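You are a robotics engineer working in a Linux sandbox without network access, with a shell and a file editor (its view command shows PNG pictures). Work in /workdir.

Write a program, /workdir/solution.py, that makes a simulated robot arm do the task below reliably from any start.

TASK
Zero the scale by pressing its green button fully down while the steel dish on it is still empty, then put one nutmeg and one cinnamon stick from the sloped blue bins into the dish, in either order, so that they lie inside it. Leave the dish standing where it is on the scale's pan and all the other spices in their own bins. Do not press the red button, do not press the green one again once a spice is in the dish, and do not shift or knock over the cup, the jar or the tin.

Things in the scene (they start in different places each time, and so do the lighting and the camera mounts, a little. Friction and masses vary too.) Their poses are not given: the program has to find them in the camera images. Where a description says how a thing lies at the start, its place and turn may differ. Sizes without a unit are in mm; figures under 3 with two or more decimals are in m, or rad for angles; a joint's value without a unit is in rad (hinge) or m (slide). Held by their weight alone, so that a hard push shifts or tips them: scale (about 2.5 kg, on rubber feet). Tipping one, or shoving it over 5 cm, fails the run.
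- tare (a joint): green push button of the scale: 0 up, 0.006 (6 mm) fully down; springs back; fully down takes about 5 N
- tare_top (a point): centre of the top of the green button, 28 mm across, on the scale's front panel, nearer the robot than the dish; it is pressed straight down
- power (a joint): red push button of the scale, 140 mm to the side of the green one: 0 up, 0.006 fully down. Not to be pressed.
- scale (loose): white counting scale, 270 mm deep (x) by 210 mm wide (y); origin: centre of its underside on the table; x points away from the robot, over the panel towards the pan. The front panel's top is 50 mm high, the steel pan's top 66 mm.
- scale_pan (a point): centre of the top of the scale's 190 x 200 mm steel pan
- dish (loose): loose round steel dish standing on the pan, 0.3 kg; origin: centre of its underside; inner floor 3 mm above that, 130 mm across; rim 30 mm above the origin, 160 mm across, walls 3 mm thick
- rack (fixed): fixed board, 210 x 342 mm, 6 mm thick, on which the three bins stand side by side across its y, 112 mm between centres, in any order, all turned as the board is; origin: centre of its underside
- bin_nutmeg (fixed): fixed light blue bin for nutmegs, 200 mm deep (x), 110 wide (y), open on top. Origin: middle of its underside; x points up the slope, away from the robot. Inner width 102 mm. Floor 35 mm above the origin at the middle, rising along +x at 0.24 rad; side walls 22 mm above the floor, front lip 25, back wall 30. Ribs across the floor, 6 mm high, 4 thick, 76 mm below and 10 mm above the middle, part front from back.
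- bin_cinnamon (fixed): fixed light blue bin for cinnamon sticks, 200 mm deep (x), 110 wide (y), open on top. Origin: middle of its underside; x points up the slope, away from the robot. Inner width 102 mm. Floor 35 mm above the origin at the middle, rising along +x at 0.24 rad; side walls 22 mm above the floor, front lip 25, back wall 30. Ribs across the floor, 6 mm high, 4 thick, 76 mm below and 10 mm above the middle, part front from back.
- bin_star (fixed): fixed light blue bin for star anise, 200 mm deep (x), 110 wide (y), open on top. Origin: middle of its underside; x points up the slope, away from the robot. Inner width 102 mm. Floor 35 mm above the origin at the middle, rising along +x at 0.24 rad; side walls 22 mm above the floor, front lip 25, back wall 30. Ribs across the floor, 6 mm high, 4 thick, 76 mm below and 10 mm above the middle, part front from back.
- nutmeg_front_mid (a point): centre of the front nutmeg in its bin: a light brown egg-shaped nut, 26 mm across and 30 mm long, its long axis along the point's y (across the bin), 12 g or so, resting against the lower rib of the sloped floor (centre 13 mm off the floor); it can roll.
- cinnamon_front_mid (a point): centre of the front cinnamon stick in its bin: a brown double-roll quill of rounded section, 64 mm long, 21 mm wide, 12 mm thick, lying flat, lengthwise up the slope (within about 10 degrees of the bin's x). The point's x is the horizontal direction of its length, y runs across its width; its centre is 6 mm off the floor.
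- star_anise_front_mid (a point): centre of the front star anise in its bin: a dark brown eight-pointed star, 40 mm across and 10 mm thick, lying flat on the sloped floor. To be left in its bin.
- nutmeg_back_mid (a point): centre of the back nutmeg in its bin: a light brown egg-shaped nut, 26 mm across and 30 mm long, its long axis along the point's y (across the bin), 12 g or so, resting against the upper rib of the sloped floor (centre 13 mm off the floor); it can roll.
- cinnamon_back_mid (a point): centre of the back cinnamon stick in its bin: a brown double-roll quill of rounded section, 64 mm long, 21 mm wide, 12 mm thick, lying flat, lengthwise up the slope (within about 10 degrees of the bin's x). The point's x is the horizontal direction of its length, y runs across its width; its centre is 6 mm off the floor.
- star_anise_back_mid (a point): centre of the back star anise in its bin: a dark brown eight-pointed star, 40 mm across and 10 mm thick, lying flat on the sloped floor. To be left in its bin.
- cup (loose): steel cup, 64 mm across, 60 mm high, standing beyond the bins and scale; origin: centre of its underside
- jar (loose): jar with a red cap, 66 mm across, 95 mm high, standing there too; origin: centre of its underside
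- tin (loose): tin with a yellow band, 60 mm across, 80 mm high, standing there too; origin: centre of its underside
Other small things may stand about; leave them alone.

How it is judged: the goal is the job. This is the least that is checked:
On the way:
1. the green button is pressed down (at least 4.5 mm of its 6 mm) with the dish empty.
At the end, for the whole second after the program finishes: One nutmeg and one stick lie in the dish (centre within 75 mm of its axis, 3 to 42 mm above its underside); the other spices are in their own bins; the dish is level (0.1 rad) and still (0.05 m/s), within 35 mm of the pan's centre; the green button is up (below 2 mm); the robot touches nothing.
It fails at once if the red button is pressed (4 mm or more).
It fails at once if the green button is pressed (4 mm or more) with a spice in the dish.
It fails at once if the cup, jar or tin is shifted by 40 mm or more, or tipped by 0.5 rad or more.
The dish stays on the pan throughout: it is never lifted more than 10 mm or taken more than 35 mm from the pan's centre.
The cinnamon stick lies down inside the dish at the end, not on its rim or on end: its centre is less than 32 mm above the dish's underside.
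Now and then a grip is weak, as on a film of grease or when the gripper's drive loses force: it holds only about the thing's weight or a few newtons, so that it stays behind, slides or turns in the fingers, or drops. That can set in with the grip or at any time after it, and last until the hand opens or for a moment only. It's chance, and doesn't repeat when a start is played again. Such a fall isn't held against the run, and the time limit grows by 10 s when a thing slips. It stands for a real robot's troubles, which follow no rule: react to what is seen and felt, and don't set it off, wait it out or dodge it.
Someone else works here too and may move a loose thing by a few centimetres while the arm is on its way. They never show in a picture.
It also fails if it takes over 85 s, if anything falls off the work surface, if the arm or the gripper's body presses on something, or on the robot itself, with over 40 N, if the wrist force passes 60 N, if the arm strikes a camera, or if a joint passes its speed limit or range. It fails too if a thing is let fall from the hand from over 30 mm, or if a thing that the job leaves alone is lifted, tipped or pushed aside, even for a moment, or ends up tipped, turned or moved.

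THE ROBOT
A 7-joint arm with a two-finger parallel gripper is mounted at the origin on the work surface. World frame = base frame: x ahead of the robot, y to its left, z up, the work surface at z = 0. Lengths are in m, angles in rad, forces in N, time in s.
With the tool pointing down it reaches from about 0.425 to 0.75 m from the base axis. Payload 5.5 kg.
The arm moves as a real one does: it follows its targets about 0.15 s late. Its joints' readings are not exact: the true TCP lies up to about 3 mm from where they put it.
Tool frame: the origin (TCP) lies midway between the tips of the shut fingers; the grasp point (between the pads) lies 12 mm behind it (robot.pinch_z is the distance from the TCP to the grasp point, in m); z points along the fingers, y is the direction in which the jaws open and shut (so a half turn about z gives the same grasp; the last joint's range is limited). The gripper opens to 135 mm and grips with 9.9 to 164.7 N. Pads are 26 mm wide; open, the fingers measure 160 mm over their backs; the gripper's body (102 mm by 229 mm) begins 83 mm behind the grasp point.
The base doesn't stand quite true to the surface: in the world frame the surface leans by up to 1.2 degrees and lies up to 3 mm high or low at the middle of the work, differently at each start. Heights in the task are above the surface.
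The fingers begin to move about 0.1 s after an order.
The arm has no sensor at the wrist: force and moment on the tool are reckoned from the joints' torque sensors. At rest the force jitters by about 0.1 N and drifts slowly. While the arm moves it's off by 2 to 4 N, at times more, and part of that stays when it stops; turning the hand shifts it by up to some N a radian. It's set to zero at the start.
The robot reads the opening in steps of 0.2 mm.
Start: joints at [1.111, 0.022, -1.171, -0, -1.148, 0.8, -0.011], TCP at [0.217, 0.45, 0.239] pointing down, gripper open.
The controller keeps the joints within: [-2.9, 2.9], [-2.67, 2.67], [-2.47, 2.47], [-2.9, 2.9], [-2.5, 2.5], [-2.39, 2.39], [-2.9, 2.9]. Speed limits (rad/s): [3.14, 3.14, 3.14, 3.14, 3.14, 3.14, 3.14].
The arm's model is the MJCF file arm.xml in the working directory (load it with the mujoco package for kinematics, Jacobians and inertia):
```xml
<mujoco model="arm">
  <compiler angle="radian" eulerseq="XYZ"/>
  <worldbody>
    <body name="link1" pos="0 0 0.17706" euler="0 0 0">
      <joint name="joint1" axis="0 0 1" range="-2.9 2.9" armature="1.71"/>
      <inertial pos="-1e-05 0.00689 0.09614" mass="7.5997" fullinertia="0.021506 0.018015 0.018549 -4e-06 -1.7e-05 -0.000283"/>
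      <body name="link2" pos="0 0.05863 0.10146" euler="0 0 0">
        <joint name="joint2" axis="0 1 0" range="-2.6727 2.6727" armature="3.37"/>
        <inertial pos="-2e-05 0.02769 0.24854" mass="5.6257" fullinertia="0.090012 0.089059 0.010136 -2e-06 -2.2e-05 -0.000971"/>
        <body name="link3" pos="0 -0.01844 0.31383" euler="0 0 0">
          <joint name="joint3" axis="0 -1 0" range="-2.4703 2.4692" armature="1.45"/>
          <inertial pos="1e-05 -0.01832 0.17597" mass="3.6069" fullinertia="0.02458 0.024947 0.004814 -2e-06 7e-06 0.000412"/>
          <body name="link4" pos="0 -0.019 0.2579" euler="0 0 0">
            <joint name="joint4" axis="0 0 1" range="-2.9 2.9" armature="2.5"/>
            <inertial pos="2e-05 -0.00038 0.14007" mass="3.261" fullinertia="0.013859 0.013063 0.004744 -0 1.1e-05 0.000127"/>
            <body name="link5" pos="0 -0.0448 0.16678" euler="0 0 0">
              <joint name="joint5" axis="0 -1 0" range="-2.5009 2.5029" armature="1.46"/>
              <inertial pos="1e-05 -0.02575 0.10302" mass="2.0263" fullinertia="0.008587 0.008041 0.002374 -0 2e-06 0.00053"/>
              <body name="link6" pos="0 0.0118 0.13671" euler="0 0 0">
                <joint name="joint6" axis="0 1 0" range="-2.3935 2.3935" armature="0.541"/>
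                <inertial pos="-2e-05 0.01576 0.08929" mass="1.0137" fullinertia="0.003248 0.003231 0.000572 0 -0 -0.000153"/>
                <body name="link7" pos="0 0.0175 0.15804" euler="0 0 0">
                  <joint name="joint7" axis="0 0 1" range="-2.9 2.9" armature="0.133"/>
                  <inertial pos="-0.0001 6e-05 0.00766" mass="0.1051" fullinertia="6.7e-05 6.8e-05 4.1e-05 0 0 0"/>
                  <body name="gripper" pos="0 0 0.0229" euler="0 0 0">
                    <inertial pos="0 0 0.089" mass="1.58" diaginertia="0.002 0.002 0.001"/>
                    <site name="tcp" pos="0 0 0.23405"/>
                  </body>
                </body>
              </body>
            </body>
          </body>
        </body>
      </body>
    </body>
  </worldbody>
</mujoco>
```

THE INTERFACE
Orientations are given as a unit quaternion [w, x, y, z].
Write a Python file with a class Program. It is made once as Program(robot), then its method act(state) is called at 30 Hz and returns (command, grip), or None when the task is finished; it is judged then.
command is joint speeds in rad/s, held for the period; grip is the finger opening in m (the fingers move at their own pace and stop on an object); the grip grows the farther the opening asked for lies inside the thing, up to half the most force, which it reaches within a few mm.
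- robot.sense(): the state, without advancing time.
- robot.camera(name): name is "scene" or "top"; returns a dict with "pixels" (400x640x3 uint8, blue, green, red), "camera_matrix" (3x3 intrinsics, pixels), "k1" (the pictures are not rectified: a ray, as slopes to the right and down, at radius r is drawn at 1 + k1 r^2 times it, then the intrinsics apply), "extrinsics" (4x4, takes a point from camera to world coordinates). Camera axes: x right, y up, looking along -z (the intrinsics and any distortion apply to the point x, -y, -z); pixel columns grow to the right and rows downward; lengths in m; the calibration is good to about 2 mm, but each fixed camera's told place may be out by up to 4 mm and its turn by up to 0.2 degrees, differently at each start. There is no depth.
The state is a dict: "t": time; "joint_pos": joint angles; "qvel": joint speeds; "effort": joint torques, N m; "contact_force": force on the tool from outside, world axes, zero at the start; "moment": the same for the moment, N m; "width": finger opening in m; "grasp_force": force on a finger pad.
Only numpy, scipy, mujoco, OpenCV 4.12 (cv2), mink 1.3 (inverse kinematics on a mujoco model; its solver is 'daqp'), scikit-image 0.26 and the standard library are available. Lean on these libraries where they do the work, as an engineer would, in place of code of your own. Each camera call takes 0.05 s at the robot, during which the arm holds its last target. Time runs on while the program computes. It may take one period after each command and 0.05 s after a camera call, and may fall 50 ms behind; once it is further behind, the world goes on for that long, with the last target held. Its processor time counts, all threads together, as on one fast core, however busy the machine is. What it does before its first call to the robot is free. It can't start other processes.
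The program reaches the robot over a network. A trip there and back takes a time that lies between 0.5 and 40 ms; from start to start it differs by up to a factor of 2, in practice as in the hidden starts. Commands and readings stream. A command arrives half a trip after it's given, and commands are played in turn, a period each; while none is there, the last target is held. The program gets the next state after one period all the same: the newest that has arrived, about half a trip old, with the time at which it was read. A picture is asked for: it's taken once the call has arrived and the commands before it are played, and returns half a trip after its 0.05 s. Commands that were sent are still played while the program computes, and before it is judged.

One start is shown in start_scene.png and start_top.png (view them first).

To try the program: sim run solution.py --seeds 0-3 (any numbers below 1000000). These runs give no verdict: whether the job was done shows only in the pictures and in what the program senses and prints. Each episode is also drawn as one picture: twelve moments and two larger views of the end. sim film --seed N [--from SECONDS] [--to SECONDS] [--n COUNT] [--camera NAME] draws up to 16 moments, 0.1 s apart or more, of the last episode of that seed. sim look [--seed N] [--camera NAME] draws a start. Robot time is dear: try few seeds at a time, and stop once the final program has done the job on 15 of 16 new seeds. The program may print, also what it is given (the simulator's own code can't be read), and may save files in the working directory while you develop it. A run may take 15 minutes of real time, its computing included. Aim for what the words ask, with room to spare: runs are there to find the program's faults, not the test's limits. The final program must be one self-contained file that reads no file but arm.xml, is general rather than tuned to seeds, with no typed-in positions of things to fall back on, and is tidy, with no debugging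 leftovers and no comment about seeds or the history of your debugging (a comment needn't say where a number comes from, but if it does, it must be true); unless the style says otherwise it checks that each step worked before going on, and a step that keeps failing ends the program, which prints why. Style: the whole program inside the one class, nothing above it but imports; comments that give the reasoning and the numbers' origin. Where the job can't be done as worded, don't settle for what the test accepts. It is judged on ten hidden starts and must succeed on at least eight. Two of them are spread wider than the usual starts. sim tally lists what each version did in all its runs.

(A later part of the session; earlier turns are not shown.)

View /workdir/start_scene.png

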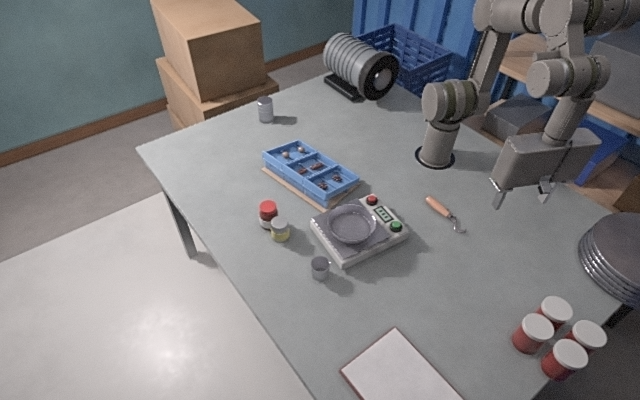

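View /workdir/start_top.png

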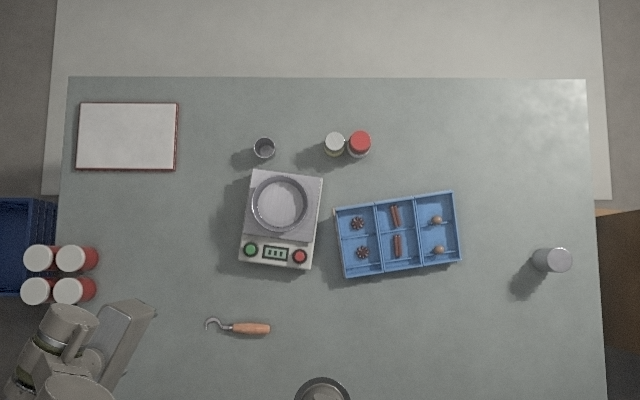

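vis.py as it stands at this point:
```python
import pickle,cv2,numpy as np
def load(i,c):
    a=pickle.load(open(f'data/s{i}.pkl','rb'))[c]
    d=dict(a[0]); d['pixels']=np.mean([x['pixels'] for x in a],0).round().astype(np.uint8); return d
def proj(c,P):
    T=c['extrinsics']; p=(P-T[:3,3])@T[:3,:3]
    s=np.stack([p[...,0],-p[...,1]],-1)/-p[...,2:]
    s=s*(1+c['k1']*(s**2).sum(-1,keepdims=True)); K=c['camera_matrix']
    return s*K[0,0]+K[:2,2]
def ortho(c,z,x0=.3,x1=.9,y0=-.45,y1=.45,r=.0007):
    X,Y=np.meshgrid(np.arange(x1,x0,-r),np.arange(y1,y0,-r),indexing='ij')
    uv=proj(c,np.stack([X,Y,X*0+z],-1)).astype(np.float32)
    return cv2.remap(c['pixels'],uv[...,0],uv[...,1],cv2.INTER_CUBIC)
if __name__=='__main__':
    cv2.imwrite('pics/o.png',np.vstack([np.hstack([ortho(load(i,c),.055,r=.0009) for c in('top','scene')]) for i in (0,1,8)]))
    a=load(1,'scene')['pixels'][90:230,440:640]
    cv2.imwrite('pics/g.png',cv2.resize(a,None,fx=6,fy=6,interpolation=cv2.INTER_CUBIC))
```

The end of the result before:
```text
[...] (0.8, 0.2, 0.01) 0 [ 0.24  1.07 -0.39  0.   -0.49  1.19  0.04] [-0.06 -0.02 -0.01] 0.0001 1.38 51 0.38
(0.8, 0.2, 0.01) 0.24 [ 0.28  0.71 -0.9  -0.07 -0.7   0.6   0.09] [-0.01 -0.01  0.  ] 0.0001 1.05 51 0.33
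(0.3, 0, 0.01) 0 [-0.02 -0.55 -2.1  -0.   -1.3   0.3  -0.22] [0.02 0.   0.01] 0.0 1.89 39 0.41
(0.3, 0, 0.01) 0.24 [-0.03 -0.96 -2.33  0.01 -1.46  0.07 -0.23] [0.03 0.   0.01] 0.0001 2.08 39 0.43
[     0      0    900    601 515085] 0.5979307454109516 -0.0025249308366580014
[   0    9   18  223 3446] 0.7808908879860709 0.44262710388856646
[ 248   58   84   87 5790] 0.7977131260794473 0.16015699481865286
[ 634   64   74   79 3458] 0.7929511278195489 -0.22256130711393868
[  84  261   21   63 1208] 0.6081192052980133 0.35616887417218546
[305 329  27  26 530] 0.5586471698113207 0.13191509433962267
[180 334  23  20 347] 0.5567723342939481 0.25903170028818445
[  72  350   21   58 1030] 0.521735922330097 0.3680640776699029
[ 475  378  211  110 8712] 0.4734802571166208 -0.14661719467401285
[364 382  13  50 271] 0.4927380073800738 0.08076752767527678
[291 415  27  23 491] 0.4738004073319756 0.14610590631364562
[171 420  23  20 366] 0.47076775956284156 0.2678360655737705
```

```bash
cd /workdir; cat > p2_tail.py <<'E'

import pickle
Base=Program
class Program(Base):
    def act(self,st):
        r=Base.act(self,st)
        if not hasattr(self,'log'):self.log=[]
        self.log.append(dict(st,tag=getattr(self,'tag',''),tcp=self.tcp(),tgt=self.tool_pose(self.target)[0],grip=self.grip))
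        if r is None: pickle.dump((self.log,self.pics),open('data/probe2.pkl','wb'))
        return r
    def snap(self,n):
        self.pics[n]=(self.robot.camera('top'),self.robot.camera('scene'),self.state)
    def touch(self,d,dist,lim,v=.01):
        yield from self.wait(.5)
        p,R=self.tool_pose(self.target);f0=self.state['contact_force']
        for i in range(int(dist/v*30)):
            p=p+d*v/30
            yield self.step_to(p,R)
            if -(self.state['contact_force']-f0)@d>lim:break
        self.tag+='_hold'
        yield from self.wait(.5)
    def job(self):
        self.pics={}
        q=self.state['joint_pos'];self.target.update(q);self.posture_task.set_target(q)
        A=np.array;dn=A([0,0,-1.])
        self.tag='go';yield from self.move(A([.4487,-.0589,.14]),self.hand_turn(.2));yield from self.wait(.3);self.snap('b_hi')
        yield from self.move(A([.4487,-.0589,.08]));yield from self.wait(.3);self.snap('b_lo')
        self.tag='press';yield from self.touch(dn,.035,12);self.snap('b_dn')
        self.tag='go';yield from self.move(A([.4487,-.0589,.14]))
        yaw=-.19;n=A([-np.sin(.24)*np.cos(yaw),-np.sin(.24)*np.sin(yaw),np.cos(.24)])
        for name,p,h,w,dish in (('s',A([.5217,.368,.0345]),-.05,.018,A([.6,-.085,.069])),('n',A([.4708,.2678,.0255]),yaw,.026,A([.6,-.14,.069]))):
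            self.grip=.052;self.tag='go'
            yield from self.move(p+n*.11,self.hand_turn(h,n));yield from self.wait(.3);self.snap(name+'_hi')
            yield from self.move(p+n*.05);yield from self.wait(.3);self.snap(name+'_mid')
            yield from self.move(p+n*.014,speed=.05)
            self.tag=name+'touch';yield from self.touch(-n,.03,6);self.snap(name+'_dn')
            self.tag=name+'close'
            yield from self.move(self.tcp()+n*.002)
            self.grip=w;yield from self.wait(1.2);self.snap(name+'_shut')
            self.tag='go';yield from self.move(p+n*.11)
            yield from self.move(dish+[0,0,.07],self.hand_turn(0.0 if name=='s' else -1.2));yield from self.wait(.3);self.snap(name+'_dish')
            yield from self.move(dish+[0,0,.014],speed=.08)
            self.tag=name+'place';yield from self.touch(dn,.03,5)
            yield from self.move(self.tcp()+[0,0,.002])
            self.grip=self.state['width']+.012;yield from self.wait(.6)
            self.tag='go';yield from self.move(dish+[0,0,.07]);yield from self.wait(.3);self.snap(name+'_left')
        yield from self.move(A([.217,.45,.239]),self.hand_turn(1.11));yield from self.wait(.3);self.snap('end')
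E
cat solution.py p2_tail.py > probe2.py; time sim run probe2.py --seeds 0-0
cat > c.py <<'E'
import pickle,numpy as np,cv2
from vis import proj
log,pics=pickle.load(open('data/probe2.pkl','rb'))
for i,l in enumerate(log):
    if l['tag']!='go' and i%2==0: print(round(l['t'],2),l['tag'],(l['tcp']*1000).round(1),((l['tgt']-l['tcp'])*1000).round(1),l['contact_force'].round(1),round(l['width']*1000,1),round(l['grasp_force'],1))
E
python c.py
```

```text
seed 0: ran (37.57 s)
  peaks (forces smoothed over 0.04 s; joint_speed as a share of its limit): {'wrist_N': 29.36, 'joint_speed': 0.63}
seed 0 drawn, picture: /workdir/pics/film_13_0.png
1 run
2.62 press [450.2 -59.1  82.3] [-1.5  0.2 -2.3] [ 5.4 -3.9 -1.8] 0.5 0.0
2.85 press [449.6 -59.   81. ] [-0.9  0.1 -1. ] [ 5.2 -4.3 -1.8] 0.5 0.0
2.92 press [449.5 -59.   80.9] [-0.8  0.1 -0.9] [ 5.5 -4.1 -1.9] 0.5 0.0
2.98 press [449.4 -59.   80.8] [-0.7  0.1 -0.8] [ 5.6 -4.  -1.7] 0.5 0.0
3.05 press [449.4 -58.9  80.7] [-0.6  0.  -0.7] [ 5.8 -4.  -1.9] 0.5 0.0
3.12 press [449.3 -58.9  80.7] [-0.6  0.  -0.7] [ 5.9 -4.1 -1.9] 0.5 0.0
3.18 press [449.3 -58.9  80.7] [-0.6  0.  -0.6] [ 5.9 -4.1 -2. ] 0.5 0.0
3.25 press [449.3 -58.9  80.6] [-0.6  0.  -0.6] [ 5.9 -4.2 -1.8] 0.5 0.0
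3.32 press [449.3 -58.9  80.6] [-0.6  0.  -1.3] [ 5.8 -4.1 -1.8] 0.5 0.0
3.38 press [449.3 -58.9  80.6] [-0.6  0.  -1.9] [ 5.9 -4.1 -1.8] 0.5 0.0
3.45 press [449.3 -58.9  80.4] [-0.6  0.  -2.4] [ 5.6 -4.1 -1.6] 0.5 0.0
3.52 press [449.3 -58.9  80. ] [-0.6  0.  -2.7] [ 5.3 -3.7 -1.5] 0.5 0.0
3.58 press [449.2 -58.9  79.2] [-0.5  0.  -2.5] [ 5.1 -3.6 -1.7] 0.5 0.0
3.65 press [449.1 -58.9  78.4] [-0.4  0.  -2.4] [ 5.1 -3.9 -2.2] 0.5 0.0
3.72 press [449.1 -58.9  77.8] [-0.4  0.  -2.4] [ 5.1 -3.8 -2.4] 0.5 0.0
3.78 press [449.2 -58.9  77.1] [-0.4  0.  -2.4] [ 5.1 -4.  -2.2] 0.5 0.0
3.85 press [449.2 -58.9  76.5] [-0.5  0.  -2.5] [ 4.9 -4.3 -1.9] 0.5 0.0
3.92 press [449.2 -58.9  75.9] [-0.5  0.  -2.5] [ 5.  -4.  -2.1] 0.5 0.0
3.98 press [449.2 -58.9  75.2] [-0.5  0.  -2.5] [ 4.6 -3.9 -1.8] 0.5 0.0
4.05 press [449.2 -58.9  74.6] [-0.5  0.  -2.6] [ 4.5 -3.4 -1.9] 0.5 0.0
4.12 press [449.2 -58.9  73.9] [-0.5  0.  -2.6] [ 4.8 -3.6 -1.7] 0.5 0.0
4.18 press [449.2 -58.9  73.3] [-0.5  0.  -2.6] [ 4.4 -2.9 -0.2] 0.5 0.8
4.25 press [449.2 -58.9  72.7] [-0.5  0.  -2.7] [ 5.  -2.8  0.5] 0.5 0.9
4.32 press [449.2 -58.9  72.1] [-0.5  0.  -2.7] [ 4.8 -2.5  0.1] 0.5 1.1
4.38 press [449.2 -58.9  71.4] [-0.5  0.  -2.7] [ 4.2 -2.7  0.2] 0.5 1.3
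4.45 press [449.2 -58.9  70.7] [-0.5  0.  -2.7] [ 4.4 -2.4  0.5] 0.5 1.5
4.52 press [449.2 -58.9  70.1] [-0.5  0.  -2.7] [ 4.2 -2.4  1.5] 0.5 1.7
4.58 press [449.2 -58.9  69.4] [-0.5  0.  -2.7] [ 4.3 -2.2  2. ] 0.5 1.9
4.65 press [449.2 -58.9  68.7] [-0.5  0.  -2.7] [ 3.8 -2.   2.3] 0.5 2.1
4.72 press [449.2 -58.9  68.1] [-0.5 -0.  -2.7] [ 3.8 -1.6  3.1] 0.5 2.3
4.78 press [449.2 -58.9  67.4] [-0.5 -0.  -2.8] [ 2.8 -0.9  8.9] 0.5 5.6
4.85 press_hold [449.2 -58.9  67.3] [-0.5 -0.  -2.6] [ 1.9 -0.1 15.6] 0.5 8.7
4.92 press_hold [449.2 -58.9  67.1] [-0.5 -0.  -2.4] [ 0.9  0.8 21.8] 0.5 11.8
4.98 press_hold [449.2 -58.9  67.1] [-0.5 -0.  -2.4] [ 0.1  1.  24.6] 0.5 13.3
5.05 press_hold [449.2 -58.9  67. ] [-0.5 -0.  -2.4] [-0.3  1.1 25.8] 0.5 13.9
5.12 press_hold [449.2 -58.9  67. ] [-0.5 -0.  -2.3] [-0.4  1.1 26.3] 0.5 14.1
5.18 press_hold [449.2 -58.9  67. ] [-0.5 -0.  -2.3] [-0.4  1.2 26.4] 0.5 14.2
5.25 press_hold [449.2 -58.9  67. ] [-0.5 -0.  -2.3] [-0.5  1.  26.5] 0.5 14.2
9.22 stouch [517.4 367.4  52.7] [ 1.   1.2 -4.5] [ 4.4 -6.7  1.5] 51.9 0.0
9.28 stouch [517.9 367.3  50.3] [ 0.5  1.4 -2.2] [ 4.4 -6.5  2.6] 51.9 0.0
9.35 stouch [518.2 367.2  49.3] [ 0.3  1.4 -1.2] [ 5.2 -6.2  2.3] 51.9 0.0
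9.42 stouch [518.3 367.3  48.9] [ 0.1  1.3 -0.8] [ 4.9 -6.2  2.1] 51.9 0.0
9.48 stouch [518.2 367.7  48.7] [ 0.2  0.9 -0.6] [ 5.3 -6.6  1.9] 51.9 0.0
9.55 stouch [518.3 368.5  48.7] [ 0.1  0.2 -0.6] [ 5.1 -6.4  1.8] 51.9 0.0
9.62 stouch [518.5 368.8  48.8] [-0.1 -0.1 -0.7] [ 5.1 -6.7  1.9] 51.9 0.0
9.68 stouch [518.6 368.8  48.8] [-0.2 -0.2 -0.7] [ 4.9 -6.9  1.9] 51.9 0.0
9.75 stouch [518.7 368.9  48.8] [-0.  -0.3 -1.3] [ 4.9 -7.1  1.9] 51.9 0.0
9.82 stouch [518.7 369.   48.8] [ 0.1 -0.4 -2. ] [ 5. -7.  2.] 51.9 0.0
9.88 stouch [518.7 369.   48.7] [ 0.2 -0.5 -2.5] [ 5.  -7.2  2.1] 51.9 0.0
9.95 stouch [518.7 369.   48.3] [ 0.3 -0.5 -2.8] [ 4.2 -7.5  2.7] 51.9 0.0
10.02 stouch [519.2 369.   47.6] [ 0.  -0.6 -2.7] [ 4.3 -7.6  2.2] 51.9 0.0
10.08 stouch [519.4 368.8  46.9] [ 0.  -0.4 -2.6] [ 4.6 -6.8  2.2] 51.9 0.0
10.15 stouch [519.5 368.6  46.2] [ 0.  -0.3 -2.6] [ 5.2 -6.5  2.6] 51.9 0.0
10.22 stouch [519.7 368.6  45.5] [ 0.  -0.3 -2.6] [ 5.  -7.   2.2] 51.9 0.0
10.28 stouch [519.8 368.6  44.9] [ 0.  -0.3 -2.6] [ 5.4 -7.2  2.2] 51.9 0.0
10.35 stouch [520.  368.6  44.3] [ 0.  -0.3 -2.7] [ 5.1 -7.2  2.6] 51.9 0.0
10.42 stouch [520.2 368.6  43.7] [ 0.  -0.3 -2.7] [ 5.1 -6.9  2.6] 51.9 0.0
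10.48 stouch [520.3 368.6  43. ] [ 0.  -0.4 -2.7] [ 5.3 -6.2  2.3] 51.9 0.0
10.55 stouch [520.4 368.6  42.4] [ 0.  -0.4 -2.7] [ 5.  -6.2  2.4] 51.9 0.0
10.62 stouch [520.6 368.6  41.7] [ 0.  -0.4 -2.7] [ 5.1 -6.3  2.6] 51.9 0.0
10.68 stouch [520.7 368.6  41.1] [ 0.1 -0.4 -2.7] [ 5.6 -6.5  2.5] 51.9 0.0
10.75 stouch [520.9 368.6  40.4] [ 0.1 -0.4 -2.7] [ 5.1 -6.3  2.7] 51.9 0.0
10.82 stouch [521.  368.5  39.8] [ 0.1 -0.4 -2.7] [ 5.1 -6.4  3.1] 51.9 0.0
10.88 stouch_hold [521.2 368.5  39.3] [ 0.  -0.5 -2.5] [ 0.5 -7.4 13.3] 51.9 5.2
10.95 stouch_hold [521.2 368.5  39.2] [ 0.  -0.5 -2.5] [-1.  -7.7 20.5] 51.9 9.1
11.02 stouch_hold [521.2 368.5  39.2] [ 0.  -0.5 -2.4] [-2.  -8.1 24.8] 51.9 11.4
11.08 stouch_hold [521.2 368.6  39.2] [-0.  -0.5 -2.4] [ -4.8 -10.2  27.3] 51.9 12.9
11.15 stouch_hold [521.2 368.6  39.2] [-0.  -0.5 -2.4] [ -5.  -10.1  27.6] 51.9 13.1
11.22 stouch_hold [521.2 368.6  39.2] [-0.  -0.5 -2.4] [ -5.1 -10.   27.7] 51.9 13.2
11.28 stouch_hold [521.2 368.6  39.2] [-0.  -0.5 -2.4] [ -5.  -10.2  27.8] 51.9 13.2
11.35 stouch_hold [521.2 368.6  39.2] [-0.  -0.5 -2.4] [ -5.  -10.1  27.8] 51.9 13.2
11.58 sclose [521.2 368.6  39.2] [-0.1 -0.4 -1.5] [ -5.  -10.1  27.8] 51.9 13.2
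11.65 sclose [521.2 368.6  39.2] [-0.4 -0.   1. ] [ -5.1 -10.   27.9] 51.9 13.2
11.72 sclose [521.2 368.6  39.2] [-0.4  0.1  2. ] [ -5.1 -10.1  27.9] 51.9 13.2
11.78 sclose [521.2 368.6  39.2] [-0.5  0.1  2. ] [ -4.9 -10.1  27.9] 51.9 13.2
11.85 sclose [521.2 368.6  39.2] [-0.5  0.1  1.9] [ -4.2 -10.3  27.6] 51.9 13.0
11.92 sclose [521.3 369.4  39.2] [-0.6 -0.7  1.9] [ 0.8  7.2 15. ] 49.8 6.7
11.98 sclose [521.4 370.6  39.2] [-0.6 -2.   2. ] [ 5.4 -0.6  7.1] 39.6 2.5
12.05 sclose [521.3 370.6  39.1] [-0.6 -1.9  2. ] [ 5.2 -2.3  5.5] 26.8 1.8
12.12 sclose [521.3 370.6  39.1] [-0.6 -1.9  2. ] [ 5.7 -2.9  4.7] 20.4 36.8
12.18 sclose [521.3 370.5  39.1] [-0.6 -1.9  2. ] [ 5.3 -2.9  4.6] 19.8 76.5
12.25 sclose [521.3 370.5  39.1] [-0.6 -1.9  2. ] [ 5.2 -3.   4.7] 19.8 78.0
12.32 sclose [521.3 370.5  39.1] [-0.6 -1.9  2. ] [ 5.2 -3.   4.7] 19.8 78.0
12.38 sclose [521.3 370.5  39.1] [-0.6 -1.9  2. ] [ 5.1 -2.9  4.7] 19.8 78.0
12.45 sclose [521.2 370.4  39.1] [-0.5 -1.7  2. ] [ 6.7 -3.6  4.7] 19.8 78.0
12.52 sclose [520.5 369.7  39.1] [ 0.2 -1.   2. ] [ 6.3 -5.9  1.5] 19.8 77.5
12.58 sclose [520.4 369.5  39.3] [ 0.4 -0.8  1.8] [ 6.7 -5.4  1.7] 19.8 77.6
12.65 sclose [520.3 369.4  39.6] [ 0.5 -0.7  1.5] [ 6.7 -5.3  1.7] 19.8 77.6
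12.72 sclose [520.2 369.3  39.9] [ 0.5 -0.6  1.3] [ 6.6 -5.3  1.4] 19.8 77.6
12.78 sclose [520.3 369.3  40.1] [ 0.5 -0.6  1. ] [ 6.9 -5.   1.7] 19.8 77.6
12.85 sclose [520.3 369.3  40.2] [ 0.4 -0.7  0.9] [ 6.9 -5.1  1.7] 19.8 77.6
12.92 sclose [520.3 369.3  40.3] [ 0.4 -0.7  0.8] [ 6.8 -5.3  1.6] 19.8 77.6
16.05 splace [600.1 -85.2  91.4] [-0.1  0.2 -8.4] [ 4.6 -4.2 -1.6] 19.8 77.5
16.12 splace [600.1 -85.2  87.2] [-0.1  0.2 -4.2] [ 4.5 -3.8 -1.6] 19.8 77.5
16.18 splace [600.1 -85.2  85.1] [-0.2  0.2 -2.1] [ 5.  -4.3 -1.6] 19.8 77.5
16.25 splace [600.3 -85.2  84.3] [-0.3  0.2 -1.3] [ 4.8 -4.3 -0.6] 19.8 77.5
16.32 splace [600.4 -85.2  84.1] [-0.4  0.2 -1.1] [ 4.4 -4.2 -0.5] 19.8 77.5
16.38 splace [600.5 -85.3  83.9] [-0.5  0.3 -0.9] [ 4.3 -4.2 -0.4] 19.8 77.5
16.45 splace [600.5 -85.3  83.8] [-0.5  0.3 -0.8] [ 4.4 -4.2 -0.6] 19.8 77.5
16.52 splace [600.5 -85.3  83.8] [-0.5  0.3 -0.8] [ 4.5 -4.2 -0.5] 19.8 77.5
16.58 splace [600.5 -85.3  83.8] [-0.5  0.3 -1.4] [ 4.5 -4.1 -0.5] 19.8 77.5
16.65 splace [600.5 -85.3  83.7] [-0.5  0.3 -2. ] [ 4.5 -4.1 -0.5] 19.8 77.5
16.72 splace [600.5 -85.2  83.5] [-0.5  0.2 -2.5] [ 4.3 -3.9 -0.7] 19.8 77.5
16.78 splace [600.4 -85.2  83.1] [-0.4  0.2 -2.8] [ 4.5 -4.2 -1.1] 19.8 77.5
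16.85 splace [600.3 -85.2  82.6] [-0.3  0.2 -3. ] [ 4.1 -3.9 -0.8] 19.8 77.5
16.92 splace [600.6 -85.3  81.9] [-0.6  0.3 -2.9] [ 5.2 -4.7 -0.8] 19.8 77.5
16.98 splace [600.6 -85.2  81. ] [-0.6  0.2 -2.7] [ 5.1 -5.4 -1. ] 19.8 77.5
17.05 splace [600.6 -84.7  80.2] [-0.6 -0.3 -2.5] [ 5.1 -4.7 -0.3] 19.8 77.5
17.12 splace [600.5 -84.6  79.5] [-0.5 -0.4 -2.5] [ 5.2 -4.9 -0.2] 19.8 77.5
17.18 splace [600.6 -84.6  78.9] [-0.6 -0.4 -2.6] [ 5.  -4.8 -0.5] 19.8 77.5
17.25 splace [600.6 -84.6  78.3] [-0.6 -0.4 -2.6] [ 4.7 -5.  -0.5] 19.8 77.5
17.32 splace [600.6 -84.6  77.6] [-0.6 -0.4 -2.6] [ 5.  -5.3 -0.6] 19.8 77.5
17.38 splace [600.6 -84.6  77. ] [-0.6 -0.4 -2.6] [ 5.3 -5.7 -0.7] 19.8 77.5
17.45 splace [600.6 -84.6  76.3] [-0.6 -0.4 -2.7] [ 4.7 -6.3 -0.8] 19.8 77.5
17.52 splace [600.6 -84.6  75.7] [-0.6 -0.4 -2.7] [ 4.7 -6.8 -1.3] 19.8 77.5
17.58 splace [600.6 -84.6  75. ] [-0.6 -0.4 -2.7] [ 4.4 -6.7 -1.9] 19.8 77.5
17.65 splace [600.6 -84.6  74.3] [-0.6 -0.4 -2.7] [ 4.2 -6.9 -2.5] 19.8 77.5
17.72 splace [600.6 -84.6  73.7] [-0.6 -0.4 -2.7] [ 4.  -6.1 -2.2] 19.8 77.5
17.78 splace [600.6 -84.6  73. ] [-0.6 -0.4 -2.7] [ 3.8 -5.9 -1.9] 19.8 77.5
17.85 splace [600.6 -84.6  72.4] [-0.6 -0.4 -2.7] [ 3.7 -5.4 -2.2] 19.8 77.5
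17.92 splace [600.6 -84.6  71.7] [-0.6 -0.4 -2.7] [ 4.  -5.5 -2.2] 19.8 77.5
17.98 splace [600.6 -84.6  71. ] [-0.6 -0.4 -2.7] [ 4.3 -5.9 -1.6] 19.8 77.5
18.05 splace [600.6 -84.6  70.4] [-0.6 -0.4 -2.7] [ 4.9 -5.6 -1.2] 19.8 77.5
18.12 splace_hold [600.6 -84.6  69.8] [-0.6 -0.4 -2.5] [ 3.3 -5.1  7.6] 19.8 82.0
18.18 splace_hold [600.6 -84.6  69.8] [-0.6 -0.4 -2.4] [ 2.4 -4.9 13.1] 19.8 84.4
18.25 splace_hold [600.6 -84.6  69.7] [-0.6 -0.4 -2.4] [ 1.1 -4.7 17.6] 19.8 86.3
18.32 splace_hold [600.6 -84.6  69.7] [-0.6 -0.4 -2.4] [ 0.9 -4.8 19.2] 19.8 87.0
18.38 splace_hold [600.6 -84.6  69.7] [-0.6 -0.4 -2.4] [ 0.7 -4.6 19.8] 19.8 87.2
18.45 splace_hold [600.6 -84.6  69.7] [-0.6 -0.4 -2.4] [ 0.6 -4.7 20.1] 19.8 87.3
18.52 splace_hold [600.6 -84.6  69.7] [-0.6 -0.4 -2.4] [ 0.6 -4.7 20.2] 19.8 87.3
18.58 splace_hold [600.6 -84.6  69.7] [-0.6 -0.4 -2.4] [ 0.6 -4.8 20.3] 19.8 87.4
18.65 splace_hold [600.6 -84.6  69.7] [-0.5 -0.3 -1.4] [ 0.6 -4.7 20.2] 19.8 87.4
18.72 splace_hold [600.6 -84.6  69.7] [-0.1 -0.1  1.1] [ 0.5 -4.7 20.3] 19.8 87.4
18.78 splace_hold [600.6 -84.6  69.7] [0. 0. 2.] [ 0.5 -4.6 20.3] 19.8 87.4
18.85 splace_hold [600.7 -84.6  69.7] [-0.  0.  2.] [ 1.6 -5.1 19.7] 19.8 87.2
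18.92 splace_hold [600.7 -84.6  69.7] [-0.  0.  2.] [ 1.5 -5.  19.7] 19.8 87.3
18.98 splace_hold [600.8 -84.7  69.7] [-0.1  0.1  2. ] [  5.1 -10.9  17.7] 22.2 9.4
19.05 splace_hold [600.8 -84.7  69.7] [-0.2  0.1  2. ] [ 5.1 -9.4 19.8] 29.2 10.5
19.12 splace_hold [600.8 -84.7  69.7] [-0.2  0.1  2. ] [  5.  -10.1  20.3] 31.0 10.7
19.18 splace_hold [600.8 -84.7  69.7] [-0.2  0.1  2. ] [  4.8 -10.1  20.3] 31.7 10.7
19.25 splace_hold [600.8 -84.7  69.7] [-0.2  0.1  2. ] [ 4.9 -9.9 20.4] 31.7 10.8
19.32 splace_hold [600.8 -84.7  69.7] [-0.2  0.1  2. ] [  4.9 -10.   20.3] 31.8 10.8
19.38 splace_hold [600.8 -84.7  69.7] [-0.2  0.1  2. ] [  4.8 -10.   20.3] 31.8 10.8
23.55 ntouch [467.4 268.5  42.6] [ 0.2 -0.1 -3.4] [ 5.8 -6.2  1.2] 51.9 0.0
23.62 ntouch [467.6 268.7  40.8] [-0.  -0.3 -1.7] [ 5.5 -7.4  0.2] 51.9 0.0
23.68 ntouch [467.8 268.7  40.1] [-0.2 -0.3 -1. ] [ 5.1 -7.5  1.3] 51.9 0.0
23.75 ntouch [467.9 268.8  39.9] [-0.4 -0.4 -0.8] [ 5.1 -7.7  1. ] 51.9 0.0
23.82 ntouch [468.  268.8  39.9] [-0.4 -0.4 -0.7] [ 5.2 -7.8  1.1] 51.9 0.0
23.88 ntouch [468.  268.8  39.8] [-0.5 -0.4 -0.7] [ 5.3 -7.7  1. ] 51.9 0.0
23.95 ntouch [468.  268.8  39.8] [-0.5 -0.4 -0.7] [ 5.3 -7.7  1. ] 51.9 0.0
24.02 ntouch [468.  268.8  39.8] [-0.3 -0.5 -1. ] [ 5.2 -7.7  0.9] 51.9 0.0
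24.08 ntouch [468.  268.8  39.8] [-0.2 -0.5 -1.6] [ 5.4 -7.9  0.9] 51.9 0.0
24.15 ntouch [468.1 268.8  39.7] [-0.1 -0.4 -2.2] [ 5.5 -7.7  1.1] 51.9 0.0
24.22 ntouch [468.2 268.7  39.4] [-0.1 -0.4 -2.5] [ 5.7 -7.8  1.2] 51.9 0.0
24.28 ntouch [468.4 268.6  38.8] [-0.1 -0.4 -2.6] [ 5.9 -8.   1.1] 51.9 0.0
24.35 ntouch [468.5 268.6  38.2] [-0.1 -0.3 -2.7] [ 6.2 -8.4  1.2] 51.9 0.0
24.42 ntouch [468.6 268.5  37.6] [-0.  -0.3 -2.7] [ 5.8 -8.6  1.8] 51.9 0.0
24.48 ntouch [468.8 268.5  36.9] [-0.  -0.3 -2.7] [ 5.2 -8.3  1.6] 51.9 0.1
24.55 ntouch_hold [468.9 268.5  36.5] [-0.1 -0.4 -2.6] [ 2.2 -8.3  8.9] 51.9 4.0
24.62 ntouch_hold [469.1 268.6  36.3] [-0.2 -0.4 -2.3] [-0.4 -8.6 15.1] 51.9 7.2
24.68 ntouch_hold [469.1 268.6  36.1] [-0.3 -0.4 -2.2] [-2.5 -8.9 20. ] 51.9 9.7
24.75 ntouch_hold [469.1 268.6  36. ] [-0.3 -0.4 -2.1] [-3.4 -9.1 21.6] 51.9 10.6
24.82 ntouch_hold [469.2 268.6  36. ] [-0.3 -0.4 -2.1] [-3.7 -9.2 22.2] 51.9 10.9
24.88 ntouch_hold [469.2 268.6  36. ] [-0.3 -0.4 -2.1] [-3.7 -9.3 22.5] 51.9 11.0
24.95 ntouch_hold [469.2 268.6  36. ] [-0.3 -0.4 -2.1] [-3.7 -9.4 22.4] 51.9 11.0
25.02 ntouch_hold [469.2 268.6  36. ] [-0.3 -0.4 -2.1] [-3.8 -9.3 22.5] 51.9 11.1
25.25 nclose [469.2 268.6  36. ] [-0.3 -0.3 -1.2] [-3.7 -9.4 22.4] 51.9 11.1
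25.32 nclose [469.2 268.6  36. ] [-0.4 -0.   1.1] [-3.7 -9.3 22.5] 51.9 11.1
25.38 nclose [469.2 268.6  36. ] [-0.4  0.1  2. ] [-3.8 -9.4 22.4] 51.9 11.1
25.45 nclose [469.2 268.6  36. ] [-0.4  0.1  2. ] [-3.7 -9.4 22.5] 51.9 11.1
25.52 nclose [469.2 268.6  36. ] [-0.4  0.1  2. ] [-3.7 -9.3 22.4] 51.9 11.0
25.58 nclose [469.3 269.   36.1] [-0.5 -0.4  1.9] [ 3.2 -0.1 18.2] 49.8 8.5
25.65 nclose [469.3 269.9  36. ] [-0.5 -1.2  1.9] [ 2.6 -1.4 20.6] 39.6 9.7
25.72 nclose [469.2 270.   36. ] [-0.5 -1.3  1.9] [ 1.1 -0.9 21.5] 30.0 10.1
25.78 nclose [469.1 269.8  36. ] [-0.4 -1.2  2. ] [ 1.  -5.8 23.2] 27.6 56.1
25.85 nclose [469.1 269.8  36. ] [-0.4 -1.2  2. ] [ 0.7 -6.6 23.1] 27.5 63.7
25.92 nclose [469.1 269.8  36. ] [-0.4 -1.2  2. ] [ 0.8 -5.7 23. ] 27.5 64.3
25.98 nclose [469.1 269.8  36. ] [-0.4 -1.2  2. ] [ 0.8 -5.7 23.1] 27.5 64.4
26.05 nclose [469.1 269.8  36. ] [-0.4 -1.2  2. ] [ 0.8 -5.7 23.1] 27.5 64.4
26.12 nclose [469.1 269.8  36. ] [-0.4 -1.2  2. ] [ 0.7 -5.7 23. ] 27.5 64.4
26.18 nclose [469.1 269.8  36. ] [-0.4 -1.2  2. ] [ 0.8 -5.7 23. ] 27.5 64.4
26.25 nclose [469.1 269.8  36. ] [-0.4 -1.2  2. ] [ 0.8 -5.7 23. ] 27.5 64.4
26.32 nclose [469.1 269.8  36. ] [-0.4 -1.2  2. ] [ 0.7 -5.8 23. ] 27.5 64.4
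26.38 nclose [469.1 269.8  36. ] [-0.4 -1.2  2. ] [ 0.6 -5.8 23. ] 27.5 64.4
26.45 nclose [469.1 269.8  36. ] [-0.4 -1.2  2. ] [ 0.7 -5.8 22.9] 27.5 64.4
26.52 nclose [469.1 269.8  36. ] [-0.4 -1.2  2. ] [ 0.7 -5.7 23. ] 27.5 64.4
26.58 nclose [469.1 269.8  36. ] [-0.4 -1.2  2. ] [ 0.6 -5.7 23. ] 27.5 64.4
29.65 nplace [ 600.1 -140.1   89. ] [-0.1  0.1 -6. ] [  2.2 -13.8  -3.8] 27.3 58.0
29.72 nplace [ 600.1 -140.1   85.9] [-0.1  0.1 -2.9] [  3.  -13.5  -3.2] 27.3 58.0
29.78 nplace [ 600.2 -140.1   84.6] [-0.2  0.1 -1.6] [  2.4 -12.7  -2.3] 27.3 58.0
29.85 nplace [ 600.4 -140.2   84.2] [-0.4  0.2 -1.2] [  2.8 -12.6  -2.1] 27.3 58.0
29.92 nplace [ 600.5 -140.2   84. ] [-0.5  0.2 -1. ] [  2.4 -12.5  -2. ] 27.3 58.0
29.98 nplace [ 600.5 -140.2   83.9] [-0.5  0.2 -0.9] [  2.6 -12.5  -1.8] 27.3 58.0
30.05 nplace [ 600.5 -140.2   83.8] [-0.5  0.2 -0.8] [  2.6 -12.6  -1.9] 27.3 58.0
30.12 nplace [ 600.5 -140.2   83.8] [-0.5  0.2 -1.1] [  2.5 -12.7  -1.9] 27.3 58.0
30.18 nplace [ 600.5 -140.2   83.7] [-0.5  0.2 -1.7] [  2.6 -12.6  -1.7] 27.3 58.0
30.25 nplace [ 600.5 -140.2   83.6] [-0.5  0.2 -2.3] [  2.5 -12.6  -1.7] 27.3 58.0
30.32 nplace [ 600.4 -140.2   83.3] [-0.4  0.2 -2.7] [  2.7 -12.7  -1.6] 27.3 58.0
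30.38 nplace [ 600.4 -140.2   82.9] [-0.4  0.2 -2.9] [  3.  -12.6  -2.1] 27.3 58.0
30.45 nplace [ 600.4 -140.2   82.4] [-0.4  0.2 -3.1] [  3.2 -12.7  -1.9] 27.3 58.0
30.52 nplace [ 600.7 -140.2   81.5] [-0.7  0.2 -2.8] [  3.4 -13.   -1.6] 27.3 57.9
30.58 nplace [ 600.5 -140.2   80.6] [-0.5  0.2 -2.6] [  3.3 -13.2  -1.5] 27.3 58.0
30.65 nplace [ 600.4 -140.2   79.9] [-0.4  0.2 -2.5] [  3.2 -13.   -1.4] 27.3 58.0
30.72 nplace [ 600.4 -140.2   79.2] [-0.4  0.2 -2.5] [  3.2 -12.9  -0.9] 27.3 58.0
30.78 nplace [ 600.5 -140.2   78.6] [-0.5  0.2 -2.6] [  3.4 -12.9  -0.6] 27.3 58.0
30.85 nplace [ 600.5 -140.2   78. ] [-0.5  0.2 -2.6] [  3.4 -13.   -0.3] 27.3 58.0
30.92 nplace [ 600.5 -140.2   77.3] [-0.5  0.2 -2.7] [  2.9 -13.3  -0. ] 27.3 58.0
30.98 nplace [ 600.5 -140.2   76.7] [-0.5  0.2 -2.7] [  2.9 -13.4  -0.2] 27.3 58.0
31.05 nplace [ 600.5 -140.2   76. ] [-0.5  0.2 -2.7] [  3.1 -13.6  -0.4] 27.3 58.0
31.12 nplace [ 600.5 -140.2   75.4] [-0.5  0.2 -2.7] [  3.  -13.6  -0.3] 27.3 58.0
31.18 nplace [ 600.5 -140.2   74.7] [-0.5  0.2 -2.7] [  3.4 -13.5  -0.2] 27.3 58.0
31.25 nplace_hold [ 600.5 -140.2   74.2] [-0.5  0.2 -2.5] [  2.7 -13.6   5.1] 27.3 57.9
31.32 nplace_hold [ 600.7 -140.2   74. ] [-0.7  0.2 -2.4] [  2.1 -13.5  10.3] 27.3 57.9
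31.38 nplace_hold [ 601.  -140.3   73.9] [-1.   0.3 -2.3] [  2.2 -13.2  13.5] 27.3 57.9
31.45 nplace_hold [ 601.1 -140.3   73.9] [-1.1  0.3 -2.2] [  1.4 -13.3  15.1] 27.3 57.9
31.52 nplace_hold [ 601.1 -140.3   73.9] [-1.1  0.3 -2.2] [  1.1 -13.4  15.7] 27.3 57.9
31.58 nplace_hold [ 601.1 -140.3   73.8] [-1.1  0.3 -2.2] [  1.  -13.3  15.9] 27.3 57.9
31.65 nplace_hold [ 601.1 -140.3   73.9] [-1.1  0.3 -2.2] [  0.9 -13.5  16. ] 27.3 57.9
31.72 nplace_hold [ 601.1 -140.4   73.9] [-1.1  0.4 -2.2] [  1.  -13.3  16.1] 27.3 57.9
31.78 nplace_hold [ 601.1 -140.3   73.9] [-0.9  0.3 -1.3] [  0.9 -13.4  16.1] 27.3 57.9
31.85 nplace_hold [ 601.1 -140.3   73.8] [-0.2  0.1  1.1] [  0.9 -13.3  16.2] 27.3 57.9
31.92 nplace_hold [ 601.1 -140.4   73.9] [-0.  0.  2.] [  0.9 -13.3  16.2] 27.3 57.9
31.98 nplace_hold [ 601.1 -140.3   73.8] [-0. -0.  2.] [  1.  -13.4  16.2] 27.3 57.9
32.05 nplace_hold [ 601.1 -140.4   73.9] [-0.  0.  2.] [  0.9 -13.4  16.1] 27.3 57.9
32.12 nplace_hold [ 600.9 -140.3   73.5] [ 0.2 -0.1  2.4] [  2.1 -13.3  -0.6] 29.6 0.0
32.18 nplace_hold [ 600.7 -140.2   72.6] [ 0.4 -0.1  3.2] [  3.5 -14.3  -0.5] 36.7 0.0
32.25 nplace_hold [ 600.8 -140.2   72.5] [ 0.3 -0.1  3.4] [  3.8 -13.6  -0.9] 38.7 0.2
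32.32 nplace_hold [ 601.6 -140.5   73.2] [-0.5  0.1  2.6] [  3.1 -13.3  -0.4] 39.2 0.0
32.38 nplace_hold [ 602.4 -140.7   74.2] [-1.3  0.3  1.7] [  4.  -13.4  -0. ] 39.3 0.0
32.45 nplace_hold [ 602.1 -140.6   74.9] [-1.   0.2  1. ] [  2.9 -13.2  -0.9] 39.3 0.0
32.52 nplace_hold [ 602.  -140.6   75.3] [-0.9  0.2  0.5] [  2.6 -13.4  -1. ] 39.3 0.0

real	1m34.710s
user	0m0.035s
sys	0m0.004s
```

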